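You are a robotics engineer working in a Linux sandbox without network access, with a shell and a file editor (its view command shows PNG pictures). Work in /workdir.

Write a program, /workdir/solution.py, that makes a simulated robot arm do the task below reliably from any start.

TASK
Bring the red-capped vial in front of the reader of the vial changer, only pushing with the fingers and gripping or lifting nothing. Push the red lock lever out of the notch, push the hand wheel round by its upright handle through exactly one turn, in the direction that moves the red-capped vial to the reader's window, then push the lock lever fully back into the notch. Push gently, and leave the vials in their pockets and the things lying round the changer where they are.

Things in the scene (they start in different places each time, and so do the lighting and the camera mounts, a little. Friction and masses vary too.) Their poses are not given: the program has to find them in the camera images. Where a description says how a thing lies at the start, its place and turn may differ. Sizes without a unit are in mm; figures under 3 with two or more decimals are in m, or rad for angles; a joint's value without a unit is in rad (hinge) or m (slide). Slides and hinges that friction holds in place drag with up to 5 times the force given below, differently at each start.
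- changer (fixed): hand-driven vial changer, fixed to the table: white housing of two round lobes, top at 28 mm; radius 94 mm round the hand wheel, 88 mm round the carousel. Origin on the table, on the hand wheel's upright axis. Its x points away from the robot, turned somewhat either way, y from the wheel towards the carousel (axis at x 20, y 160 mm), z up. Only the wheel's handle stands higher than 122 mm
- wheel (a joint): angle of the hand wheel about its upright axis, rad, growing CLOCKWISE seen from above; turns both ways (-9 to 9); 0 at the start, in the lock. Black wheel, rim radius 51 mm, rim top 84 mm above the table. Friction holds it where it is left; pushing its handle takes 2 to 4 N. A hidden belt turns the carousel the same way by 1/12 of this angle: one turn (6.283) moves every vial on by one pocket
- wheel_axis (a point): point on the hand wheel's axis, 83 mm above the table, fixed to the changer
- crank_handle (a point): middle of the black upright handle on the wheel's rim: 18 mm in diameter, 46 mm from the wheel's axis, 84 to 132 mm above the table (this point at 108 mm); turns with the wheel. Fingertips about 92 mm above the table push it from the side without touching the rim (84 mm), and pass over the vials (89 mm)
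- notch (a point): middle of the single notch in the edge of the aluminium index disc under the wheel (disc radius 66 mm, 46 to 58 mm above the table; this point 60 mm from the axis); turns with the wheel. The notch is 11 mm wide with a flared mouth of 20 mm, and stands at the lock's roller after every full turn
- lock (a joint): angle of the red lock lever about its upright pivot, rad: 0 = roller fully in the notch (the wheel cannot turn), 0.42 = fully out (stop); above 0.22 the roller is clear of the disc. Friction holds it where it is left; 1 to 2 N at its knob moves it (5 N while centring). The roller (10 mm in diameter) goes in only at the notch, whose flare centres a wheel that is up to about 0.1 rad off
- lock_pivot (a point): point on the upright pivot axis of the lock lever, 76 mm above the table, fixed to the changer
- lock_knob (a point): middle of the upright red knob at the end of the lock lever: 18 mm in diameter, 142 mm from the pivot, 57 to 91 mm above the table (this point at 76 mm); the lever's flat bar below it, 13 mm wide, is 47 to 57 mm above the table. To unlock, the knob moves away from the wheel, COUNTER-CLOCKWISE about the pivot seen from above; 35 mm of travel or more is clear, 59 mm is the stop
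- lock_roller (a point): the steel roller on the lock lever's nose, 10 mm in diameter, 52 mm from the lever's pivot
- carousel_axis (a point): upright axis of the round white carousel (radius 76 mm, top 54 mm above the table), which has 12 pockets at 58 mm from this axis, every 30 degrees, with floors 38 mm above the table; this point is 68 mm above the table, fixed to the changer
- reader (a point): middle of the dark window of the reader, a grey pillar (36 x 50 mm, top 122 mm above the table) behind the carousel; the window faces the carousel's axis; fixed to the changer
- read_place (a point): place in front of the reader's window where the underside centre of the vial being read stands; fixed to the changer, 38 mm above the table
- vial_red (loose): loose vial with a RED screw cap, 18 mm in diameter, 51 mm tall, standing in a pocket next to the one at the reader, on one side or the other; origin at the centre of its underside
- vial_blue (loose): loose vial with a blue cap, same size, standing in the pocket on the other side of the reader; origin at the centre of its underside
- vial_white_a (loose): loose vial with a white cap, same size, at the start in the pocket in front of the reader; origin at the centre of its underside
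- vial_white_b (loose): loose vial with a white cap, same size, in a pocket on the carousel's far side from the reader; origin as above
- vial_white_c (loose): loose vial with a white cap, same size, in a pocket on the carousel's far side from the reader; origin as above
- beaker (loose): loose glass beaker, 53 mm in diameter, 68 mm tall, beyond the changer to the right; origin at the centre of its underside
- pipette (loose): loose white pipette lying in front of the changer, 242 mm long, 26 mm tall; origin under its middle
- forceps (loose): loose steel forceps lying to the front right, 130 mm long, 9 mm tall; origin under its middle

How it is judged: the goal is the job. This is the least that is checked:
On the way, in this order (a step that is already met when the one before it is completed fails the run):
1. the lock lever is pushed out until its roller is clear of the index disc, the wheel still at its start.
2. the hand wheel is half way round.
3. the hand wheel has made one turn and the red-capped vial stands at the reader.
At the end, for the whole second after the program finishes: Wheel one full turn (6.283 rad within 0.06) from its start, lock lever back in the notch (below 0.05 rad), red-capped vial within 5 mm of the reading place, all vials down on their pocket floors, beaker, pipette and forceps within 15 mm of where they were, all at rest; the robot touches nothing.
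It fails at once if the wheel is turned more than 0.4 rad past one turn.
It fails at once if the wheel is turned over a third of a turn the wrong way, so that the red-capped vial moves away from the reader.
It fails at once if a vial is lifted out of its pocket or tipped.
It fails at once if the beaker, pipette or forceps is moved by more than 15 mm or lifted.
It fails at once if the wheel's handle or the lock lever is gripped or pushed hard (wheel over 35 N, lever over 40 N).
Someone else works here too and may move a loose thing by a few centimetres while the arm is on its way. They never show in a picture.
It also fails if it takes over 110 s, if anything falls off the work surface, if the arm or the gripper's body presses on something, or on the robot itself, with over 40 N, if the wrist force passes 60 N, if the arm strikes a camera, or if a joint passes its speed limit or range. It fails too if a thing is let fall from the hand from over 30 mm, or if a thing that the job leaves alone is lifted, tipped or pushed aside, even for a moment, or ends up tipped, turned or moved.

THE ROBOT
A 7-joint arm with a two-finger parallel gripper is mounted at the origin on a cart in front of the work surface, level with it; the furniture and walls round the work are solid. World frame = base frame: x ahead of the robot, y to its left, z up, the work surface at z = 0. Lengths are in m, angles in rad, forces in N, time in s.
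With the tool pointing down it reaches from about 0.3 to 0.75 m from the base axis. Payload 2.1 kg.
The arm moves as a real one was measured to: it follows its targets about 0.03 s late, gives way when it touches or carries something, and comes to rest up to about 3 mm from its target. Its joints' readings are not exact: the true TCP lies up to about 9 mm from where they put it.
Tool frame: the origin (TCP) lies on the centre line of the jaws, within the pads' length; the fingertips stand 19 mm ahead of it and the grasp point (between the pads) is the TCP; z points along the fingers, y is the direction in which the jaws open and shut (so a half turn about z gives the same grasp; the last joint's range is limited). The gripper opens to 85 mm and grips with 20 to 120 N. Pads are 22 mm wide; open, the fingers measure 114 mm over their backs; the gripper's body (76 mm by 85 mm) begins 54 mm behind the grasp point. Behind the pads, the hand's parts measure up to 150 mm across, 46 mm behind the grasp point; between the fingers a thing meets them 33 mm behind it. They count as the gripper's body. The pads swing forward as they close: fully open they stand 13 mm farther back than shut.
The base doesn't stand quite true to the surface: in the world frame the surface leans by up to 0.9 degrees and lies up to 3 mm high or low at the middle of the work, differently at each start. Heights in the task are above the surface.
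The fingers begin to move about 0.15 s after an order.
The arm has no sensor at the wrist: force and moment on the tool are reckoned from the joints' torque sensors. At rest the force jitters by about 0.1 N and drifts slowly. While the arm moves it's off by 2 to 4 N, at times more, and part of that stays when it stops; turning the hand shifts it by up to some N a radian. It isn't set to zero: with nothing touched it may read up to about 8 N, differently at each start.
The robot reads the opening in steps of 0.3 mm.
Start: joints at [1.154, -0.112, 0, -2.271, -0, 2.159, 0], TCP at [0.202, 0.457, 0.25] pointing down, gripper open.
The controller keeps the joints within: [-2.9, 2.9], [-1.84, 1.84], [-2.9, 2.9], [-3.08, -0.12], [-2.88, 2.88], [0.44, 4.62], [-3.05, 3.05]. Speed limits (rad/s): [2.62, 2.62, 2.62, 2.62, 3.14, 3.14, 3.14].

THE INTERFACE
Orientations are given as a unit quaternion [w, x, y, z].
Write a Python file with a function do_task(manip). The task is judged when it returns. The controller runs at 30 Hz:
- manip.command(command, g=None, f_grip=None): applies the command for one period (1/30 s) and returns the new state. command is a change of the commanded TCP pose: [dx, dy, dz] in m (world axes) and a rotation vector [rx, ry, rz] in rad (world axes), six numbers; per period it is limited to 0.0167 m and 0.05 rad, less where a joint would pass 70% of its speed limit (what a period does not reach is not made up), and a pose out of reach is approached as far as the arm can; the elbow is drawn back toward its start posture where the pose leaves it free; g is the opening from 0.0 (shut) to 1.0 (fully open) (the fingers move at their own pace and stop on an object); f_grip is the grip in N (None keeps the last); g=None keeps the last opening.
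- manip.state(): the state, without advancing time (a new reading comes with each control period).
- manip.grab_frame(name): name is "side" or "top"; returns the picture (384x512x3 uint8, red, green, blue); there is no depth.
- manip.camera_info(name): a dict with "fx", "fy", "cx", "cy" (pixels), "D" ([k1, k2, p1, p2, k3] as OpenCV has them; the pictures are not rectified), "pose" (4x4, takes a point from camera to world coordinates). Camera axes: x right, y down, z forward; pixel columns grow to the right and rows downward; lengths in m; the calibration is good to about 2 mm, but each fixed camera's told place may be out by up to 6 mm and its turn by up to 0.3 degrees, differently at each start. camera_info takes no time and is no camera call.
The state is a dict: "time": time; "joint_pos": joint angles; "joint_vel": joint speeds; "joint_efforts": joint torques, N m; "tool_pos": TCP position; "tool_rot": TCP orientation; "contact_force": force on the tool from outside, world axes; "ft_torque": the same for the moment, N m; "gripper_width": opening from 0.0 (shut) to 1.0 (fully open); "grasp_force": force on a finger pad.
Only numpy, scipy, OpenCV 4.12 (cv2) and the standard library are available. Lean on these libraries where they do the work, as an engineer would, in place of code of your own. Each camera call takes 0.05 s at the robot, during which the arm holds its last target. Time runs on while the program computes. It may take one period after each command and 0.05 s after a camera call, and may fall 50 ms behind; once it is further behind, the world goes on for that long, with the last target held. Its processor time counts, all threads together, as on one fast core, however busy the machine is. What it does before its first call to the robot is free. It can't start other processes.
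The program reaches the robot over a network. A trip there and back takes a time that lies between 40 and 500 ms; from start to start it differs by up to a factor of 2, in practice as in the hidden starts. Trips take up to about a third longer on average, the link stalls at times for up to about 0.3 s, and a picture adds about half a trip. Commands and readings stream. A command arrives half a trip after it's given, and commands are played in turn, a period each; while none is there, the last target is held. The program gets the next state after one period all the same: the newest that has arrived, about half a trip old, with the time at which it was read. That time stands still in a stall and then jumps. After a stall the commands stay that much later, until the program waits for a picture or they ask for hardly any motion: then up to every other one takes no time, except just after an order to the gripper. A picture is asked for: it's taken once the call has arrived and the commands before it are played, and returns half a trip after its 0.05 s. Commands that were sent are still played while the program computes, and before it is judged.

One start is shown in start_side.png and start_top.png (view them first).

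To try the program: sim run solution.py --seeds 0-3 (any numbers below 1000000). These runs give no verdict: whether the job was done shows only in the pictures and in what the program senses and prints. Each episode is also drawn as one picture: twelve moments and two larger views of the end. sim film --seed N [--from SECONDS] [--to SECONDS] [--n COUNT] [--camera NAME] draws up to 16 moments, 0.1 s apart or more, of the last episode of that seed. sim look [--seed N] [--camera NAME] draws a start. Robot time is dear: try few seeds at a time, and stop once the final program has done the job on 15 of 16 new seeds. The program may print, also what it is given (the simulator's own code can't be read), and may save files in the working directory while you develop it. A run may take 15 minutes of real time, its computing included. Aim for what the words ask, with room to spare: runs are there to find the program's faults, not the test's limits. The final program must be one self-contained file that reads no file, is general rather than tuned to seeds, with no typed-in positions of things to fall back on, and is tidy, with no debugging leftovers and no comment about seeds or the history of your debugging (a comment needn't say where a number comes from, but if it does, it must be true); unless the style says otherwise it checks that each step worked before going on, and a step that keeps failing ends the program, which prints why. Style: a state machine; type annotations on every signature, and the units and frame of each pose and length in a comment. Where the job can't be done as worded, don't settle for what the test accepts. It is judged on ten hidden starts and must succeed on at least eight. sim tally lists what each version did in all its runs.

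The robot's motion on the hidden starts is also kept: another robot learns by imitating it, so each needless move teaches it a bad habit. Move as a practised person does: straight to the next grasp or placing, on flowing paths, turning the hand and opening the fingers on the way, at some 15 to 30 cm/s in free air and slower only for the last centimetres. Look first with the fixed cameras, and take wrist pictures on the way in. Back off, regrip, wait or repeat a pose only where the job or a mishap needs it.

View /workdir/start_side.png

View /workdir/start_top.png

```bash
cd /workdir; ls -la; sim --help; sim run --help; sim look --help; sim film --help; python3 -c "import matplotlib; print(1)"; nproc
```

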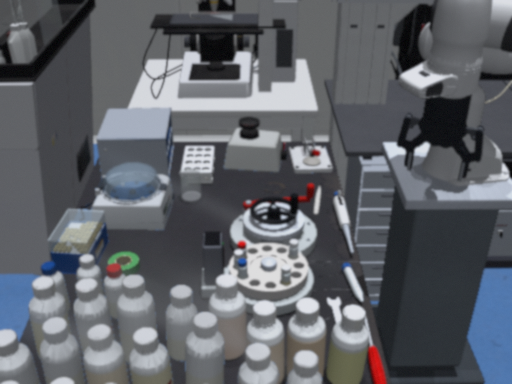

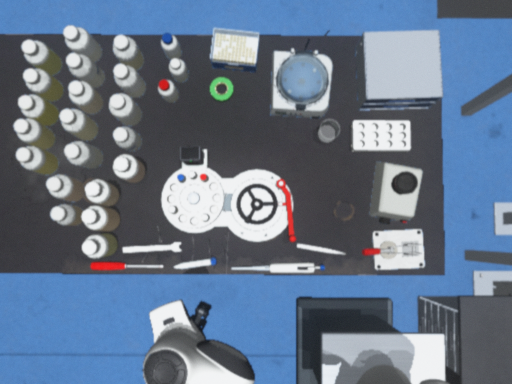

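```text
total 560
drwxr-xr-x  3 agent agent   4096 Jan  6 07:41 .
drwxr-xr-x 23 root  root    4096 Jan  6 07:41 ..
drwxr-xr-x  2 agent agent   4096 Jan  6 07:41 pics
-rw-r--r--  1 agent agent 265627 Jan  1  1970 start_side.png
-rw-r--r--  1 agent agent 294016 Jan  1  1970 start_top.png
usage: sim [-h] {run,look,film,tally} ...

positional arguments:
  {run,look,film,tally}

options:
  -h, --help            show this help message and exit
usage: sim run [-h] [--seeds SEEDS] [--film] program

positional arguments:
  program

options:
  -h, --help     show this help message and exit
  --seeds SEEDS
  --film
usage: sim look [-h] [--seed SEED] [--camera CAMERA]

options:
  -h, --help       show this help message and exit
  --seed SEED
  --camera CAMERA
usage: sim film [-h] [--seed SEED] [--from START] [--to STOP] [--n N]
                [--camera CAMERA]

options:
  -h, --help       show this help message and exit
  --seed SEED
  --from START
  --to STOP
  --n N
  --camera CAMERA
4
Traceback (most recent call last):
  File "<string>", line 1, in <module>
    import matplotlib; print(1)
    ^^^^^^^^^^^^^^^^^
ModuleNotFoundError: No module named 'matplotlib'
```

```bash
cd /workdir; mkdir -p data; cat > cap.py <<'E'
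import numpy as np, pickle, time, os
def do_task(manip):
    s=manip.state()
    d={'state':s}
    for n in ('top','side'):
        d[n]=[manip.grab_frame(n) for _ in range(2)]
        d[n+'_info']=manip.camera_info(n)
    print(s, d['top_info'], d['side_info'])
    k=len(os.listdir('data'))
    pickle.dump(d,open(f'data/c{k}.pkl','wb'))
E
sim run cap.py --seeds 0-0; ls data pics; sim look --seed 1; sim tally
```

```text
seed 0: ran (2.48 s)
  peaks (forces smoothed over 0.04 s; joint_speed as a share of its limit): {'wrist_N': 0.03, 'joint_speed': 0.0}
  printed:
    {'time': 0.0, 'joint_pos': array([ 1.15398351e+00, -1.12615792e-01,  3.18001162e-05, -2.27306545e+00,
           -2.90204890e-05,  2.15851372e+00,  3.13840517e-05]), 'joint_vel': array([-0.00066792, -0.00042411, -0.00075205, -0.00010338,  0.00010927,
            0.00177936, -0.00022918]), 'joint_efforts': array([  0.62956396, -29.39004508,   0.4833918 ,  24.27220404,
             0.94080388,   2.16918854,  -0.24887772]), 'tool_pos': array([0.20200596, 0.45627367, 0.24973612]), 'tool_rot': array([ 5.39669032e-04,  8.38102606e-01,  5.45511764e-01, -8.03687303e-04]), 'contact_force': array([ 2.46402214,  2.81870516, -4.5990348 ]), 'ft_torque': array([ 0.34154902, -0.59891208, -0.18602423]), 'grasp_force': 0.0, 'gripper_width': 0.9993442622950818} {'fx': 536.0235516715429, 'fy': 536.0235516715429, 'cx': 260.5217705845167, 'cy': 194.96246516269278, 'D': array([-0.00648326,  0.        ,  0.        ,  0.        ,  0.        ]), 'pose': array([[ 0.00268342, -0.99781375,  0.06603422,  0.42058492],
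           [-0.99997356, -0.00223119,  0.00692132,  0.32820167],
           [-0.00675885, -0.06605104, -0.99779335,  1.405216  ],
           [ 0.        ,  0.        ,  0.        ,  1.        ]])} {'fx': 625.2629816158285, 'fy': 625.2629816158285, 'cx': 257.0666089298126, 'cy': 199.81847781858474, 'D': array([-0.06396516,  0.        ,  0.        ,  0.        ,  0.        ]), 'pose': array([[-0.99949213,  0.02447213, -0.02041085,  0.51563859],
           [ 0.03007357,  0.51254403, -0.85813414,  1.44980533],
           [-0.01053891, -0.85831214, -0.51301969,  0.77555279],
           [ 0.        ,  0.        ,  0.        ,  1.        ]])}
1 run
data:
c0.pkl

pics:
picture: /workdir/pics/look_1.png
version 1, cap.py: 1 runs, on seeds 0; peak wrist force 0 N, highest fall 0 mm, largest shift of a thing to be left alone 0 mm
The program as it stands hasn't run.
```

```bash
cd /workdir; cat > v.py <<'E'
import pickle,cv2,numpy as np,sys
d=pickle.load(open(sys.argv[1],'rb'))
t=d['top'][0][130:280,140:340]; s=d['side'][0][170:320,170:370]
cv2.imwrite('t.png',cv2.resize(t,None,fx=6,fy=6,interpolation=cv2.INTER_CUBIC)[...,::-1])
cv2.imwrite('s.png',cv2.resize(s,None,fx=6,fy=6,interpolation=cv2.INTER_CUBIC)[...,::-1])
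print(np.std(d['top'][0].astype(float)-d['top'][1]))
E
python3 v.py data/c0.pkl
```

View /workdir/t.png

View /workdir/s.png

View /workdir/pics/look_1.png

```text
2.008887733478525
```

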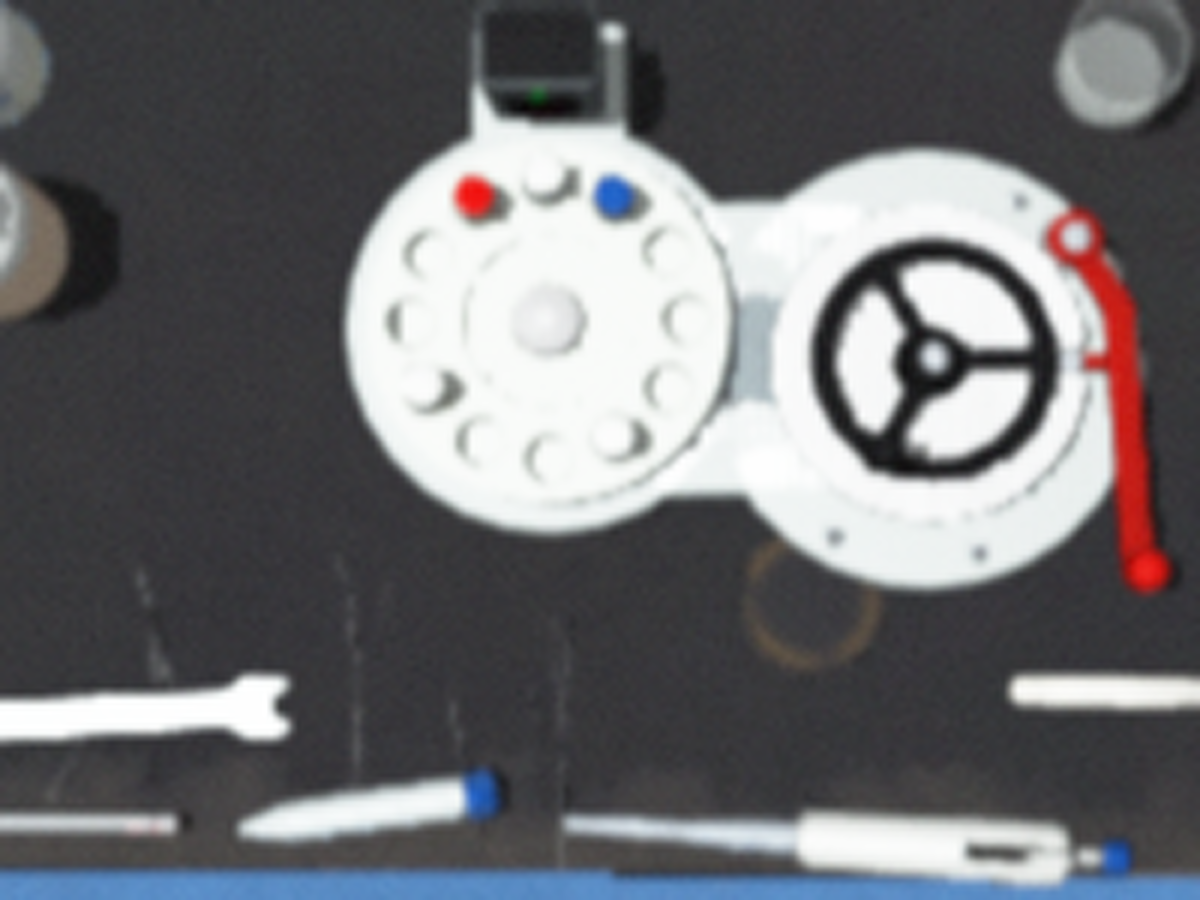

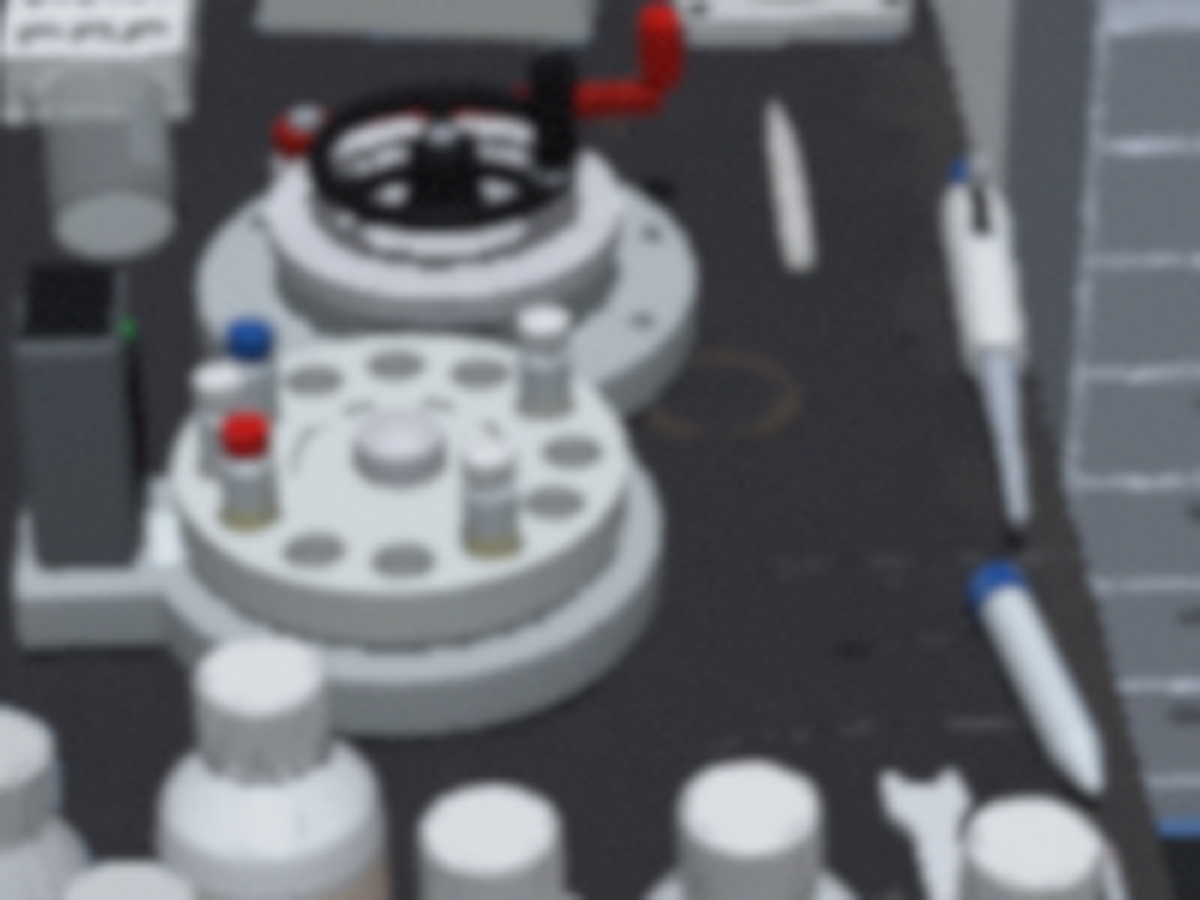

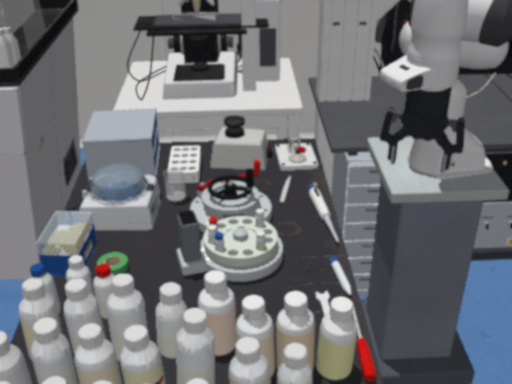

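```bash
cd /workdir; sed -i '/print(s/d' cap.py; sim run cap.py --seeds 1-5 | tail -3; for s in $(seq 10 25); do sim look --seed $s --camera top >/dev/null; cp pics/look_$s*.png data/ 2>/dev/null; done; ls pics data; python3 -c "
import cv2,numpy as np,glob
f=sorted(glob.glob('data/look_*'))
im=[cv2.resize(cv2.imread(x)[110:290,130:370],None,fx=1.8,fy=1.8,interpolation=cv2.INTER_CUBIC) for x in f]
cv2.imwrite('m.png',np.vstack([np.hstack(im[i:i+4]) for i in range(0,16,4)]))"
```

View /workdir/m.png

```text
seed 5: ran (2.67 s)
  peaks (forces smoothed over 0.04 s; joint_speed as a share of its limit): {'wrist_N': 0.03, 'joint_speed': 0.0}
5 run
data:
c0.pkl
c1.pkl
c2.pkl
c3.pkl
c4.pkl
c5.pkl

pics:
look_1.png
look_10.png
look_11.png
look_12.png
look_13.png
look_14.png
look_15.png
look_16.png
look_17.png
look_2.png
look_3.png
look_4.png
look_5.png
look_6.png
look_7.png
look_8.png
look_9.png
Traceback (most recent call last):
  File "<string>", line 5, in <module>
    cv2.imwrite('m.png',np.vstack([np.hstack(im[i:i+4]) for i in range(0,16,4)]))
                                   ~~~~~~~~~^^^^^^^^^^^
ValueError: need at least one array to concatenate
```

```text
The path /workdir/m.png does not exist. Please provide a valid path.
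```

```bash
cd /workdir; python3 -c "
import cv2,numpy as np,glob
f=[f'pics/look_{i}.png' for i in range(2,18)]
print(cv2.imread(f[0]).shape)
im=[cv2.resize(cv2.imread(x)[110:290,130:370],None,fx=1.8,fy=1.8,interpolation=cv2.INTER_CUBIC) for x in f]
cv2.imwrite('m.png',np.vstack([np.hstack(im[i:i+4]) for i in range(0,16,4)]))"
```

View /workdir/m.png

```text
(384, 512, 3)
```

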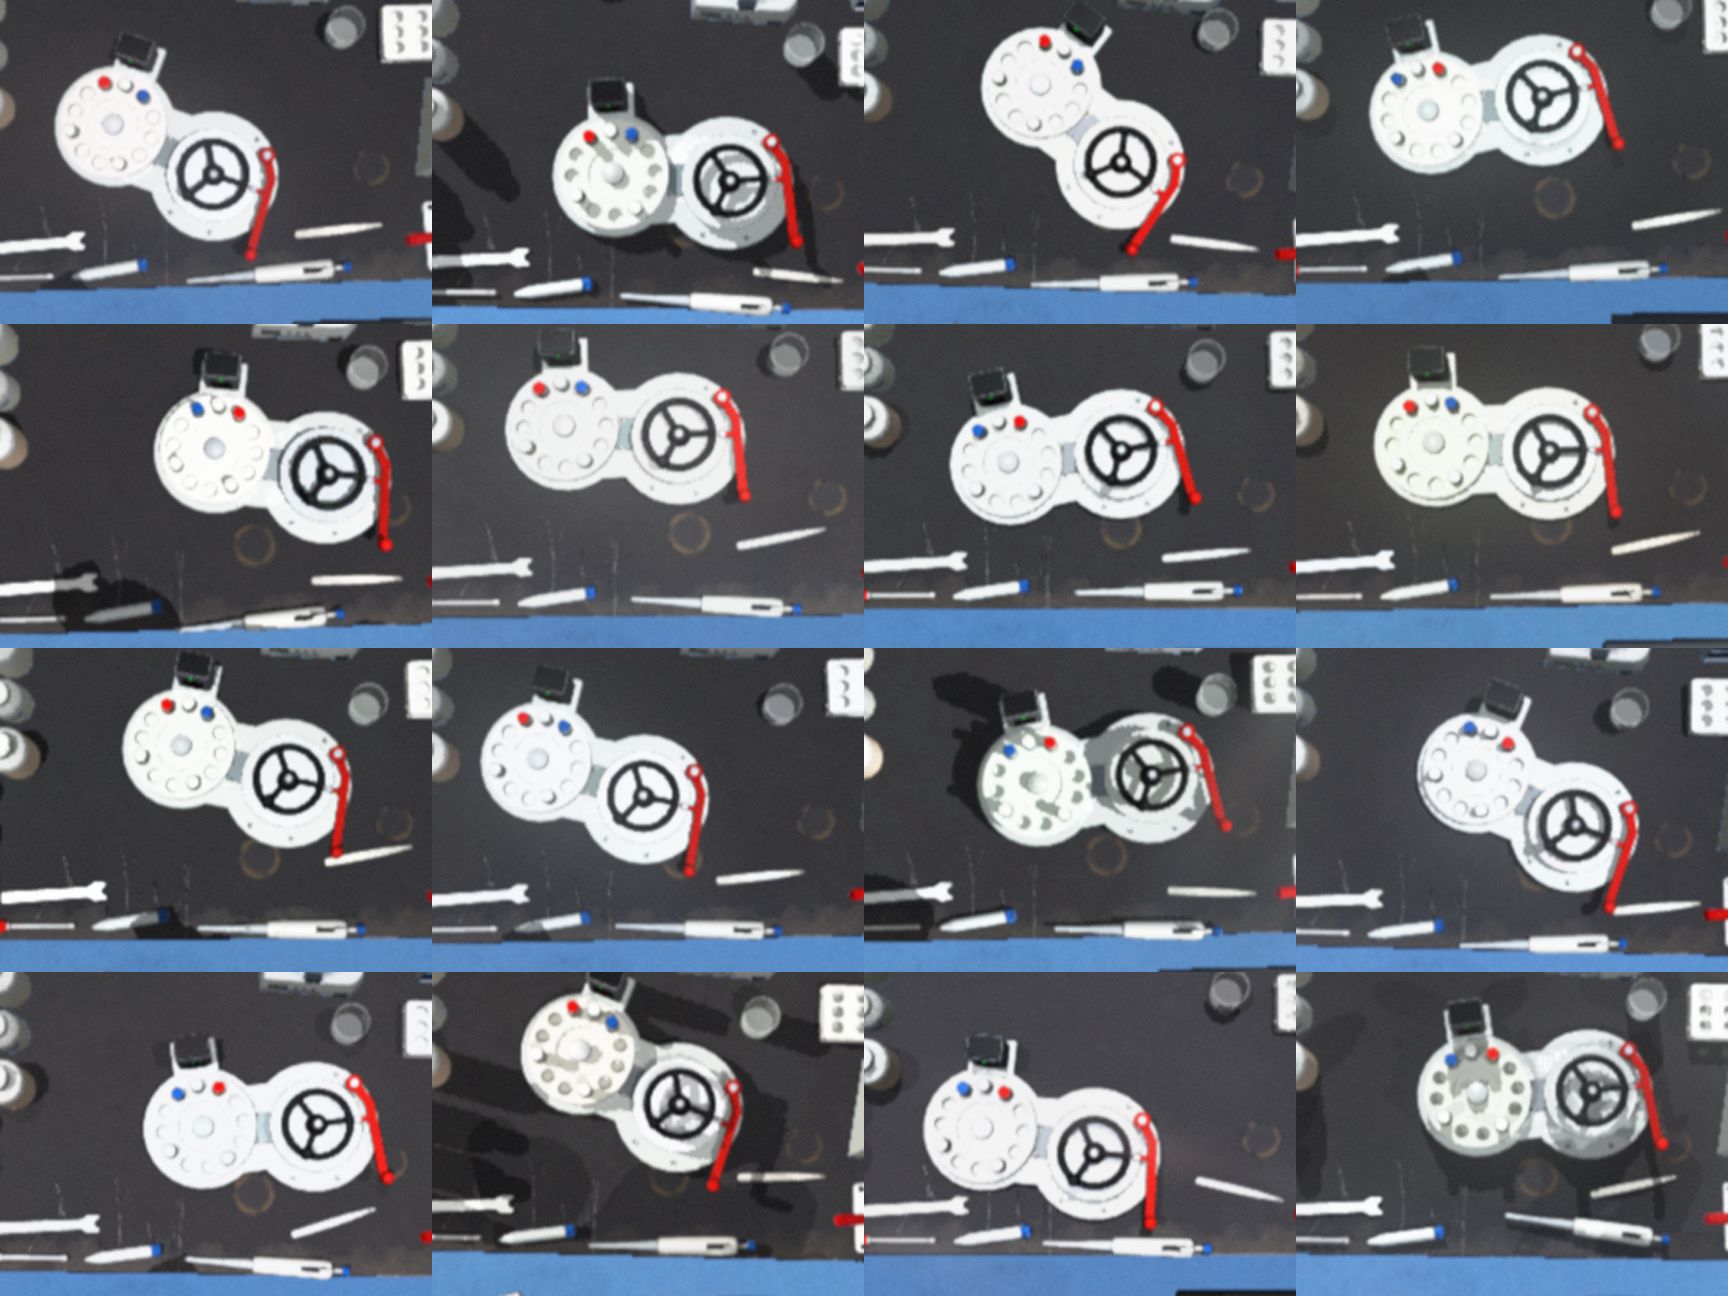

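```bash
cd /workdir; cat > geo.py <<'E'
import pickle,cv2,numpy as np
from scipy.optimize import least_squares
def proj(info,P):
    T=np.linalg.inv(info['pose']); K=np.array([[info['fx'],0,info['cx']],[0,info['fy'],info['cy']],[0,0,1]])
    P=np.asarray(P,float)
    return cv2.projectPoints(P.reshape(-1,3),cv2.Rodrigues(T[:3,:3])[0],T[:3,3],K,np.array(info['D']))[0].reshape(P.shape[:-1]+(2,))
def back(info,uv,z):
    K=np.array([[info['fx'],0,info['cx']],[0,info['fy'],info['cy']],[0,0,1]])
    n=cv2.undistortPoints(np.array(uv,float).reshape(-1,1,2),K,np.array(info['D'])).reshape(-1,2)
    r=np.c_[n,np.ones(len(n))]@info['pose'][:3,:3].T; o=info['pose'][:3,3]
    return (o+r*((z-o[2])/r[:,2])[:,None]).squeeze()
def rect(img,info,c,yaw,z,xr,yr,res):
    xs=np.arange(xr[1],xr[0],-res); ys=np.arange(yr[1],yr[0],-res)
    Y,X=np.meshgrid(ys,xs); C,S=np.cos(yaw),np.sin(yaw)
    uv=proj(info,np.stack([c[0]+C*X-S*Y,c[1]+S*X+C*Y,X*0+z],-1)).astype(np.float32)
    return cv2.remap(img,uv[...,0],uv[...,1],cv2.INTER_CUBIC)
def samp(img,uv):
    from scipy.ndimage import map_coordinates
    return map_coordinates(img,[uv[...,1],uv[...,0]],order=1)
if __name__=='__main__':
  outs=[];outs2=[]
  for k in range(6):
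    d=pickle.load(open(f'data/c{k}.pkl','rb')); info=d['top_info']; im=np.mean(d['top'],0).astype(np.float32); g=im.mean(2)
    R=rect(g,info,(0,0),0,.08,(.25,.7),(0,.55),.002)
    yy,xx=np.mgrid[-32:33,-32:33]; r=np.hypot(xx,yy)*2
    t=np.where((r>41)&(r<51),0,1).astype(np.float32)
    m=cv2.matchTemplate(R,t,cv2.TM_CCOEFF_NORMED); _,sc,_,l=cv2.minMaxLoc(m)
    c=np.array([.7-(l[1]+32)*.002,.55-(l[0]+32)*.002])
    a=np.linspace(0,2*np.pi,72,endpoint=False)
    from scipy.optimize import minimize
    def ring(c,r,z): return np.c_[c[0]+r*np.cos(a),c[1]+r*np.sin(a),a*0+z]
    f=minimize(lambda p:samp(cv2.GaussianBlur(g,(0,0),1),proj(info,ring(p[:2]/1e3,p[2]/1e3,.08))).mean(),np.r_[c*1e3,46],method='Nelder-Mead'); c=f.x[:2]/1e3
    red=im[...,0]-im[...,1:].max(2); blue=im[...,2]-im[...,:2].max(2)
    def blobs(m,info,z):
        n,lab,st,ce=cv2.connectedComponentsWithStats((m>50).astype(np.uint8))
        return [(back(info,ce[i],z)[:2],st[i,4]) for i in range(1,n) if np.linalg.norm(back(info,ce[i],z)[:2]-c)<.24 and st[i,4]>15]
    rb=[b for b in blobs(red,info,.087) if b[1]<90 and b[0][1]>c[1]+.08 and b[0][0]>c[0]-.02][0][0]
    bb=min(blobs(blue,info,.087),key=lambda b:np.linalg.norm(b[0]-rb))[0]
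    mid=(rb+bb)/2-c
    yaw=np.arctan2(mid[1],mid[0])-np.arctan2(160,20+58*np.cos(np.pi/6))
    print(k,sc,f.x,np.linalg.norm(mid),np.linalg.norm(rb-bb),yaw,np.arctan2(*(rb-bb)[::-1]))
    outs.append([rect(im,info,c,yaw,z,(-.12,.12),(-.13,.11),.0004) for z in (.08,)][0])
    outs2.append(rect(np.mean(d['side'],0).astype(np.float32),d['side_info'],c,yaw,.08,(-.12,.12),(-.13,.11),.0004))
  o=np.clip(np.vstack([np.hstack(outs[:3]),np.hstack(outs[3:])]),0,255).astype(np.uint8)
  cv2.imwrite('m.png',o[...,::-1])
  o=np.clip(np.vstack([np.hstack(outs2[:3]),np.hstack(outs2[3:])]),0,255).astype(np.uint8)
  cv2.imwrite('m2.png',o[...,::-1])
E
python3 geo.py
```

View /workdir/m.png

View /workdir/m2.png

```text
0 0.6917027235031128 [522.00660571 251.31859328  45.43261101] 0.17496807973739503 0.05697743103749218 0.020256192544058527 1.5615735762231011
1 0.6419386267662048 [541.1061393  249.2399081   45.14413951] 0.17336994887647786 0.05796821801487521 0.23805931122805513 -1.3570847679251021
2 0.6973745226860046 [501.48495452 267.69431214  45.40426458] 0.1746813438187552 0.058279055201789255 0.14617340390690603 1.7162751972304822
3 0.7075440883636475 [489.04826524 288.27733941  45.40048438] 0.1745964884246016 0.057175719767444844 -0.37326502445008614 -1.961924719775735
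4 0.6290577054023743 [557.62827299 230.52864914  45.40978727] 0.17592638774245523 0.05658805652183849 -0.004616808320785815 -1.5591742807830584
5 0.6909344792366028 [539.03753548 272.65561188  45.29555878] 0.17318091541564862 0.0590359248623397 -0.09640149505055873 1.462760713159573
```

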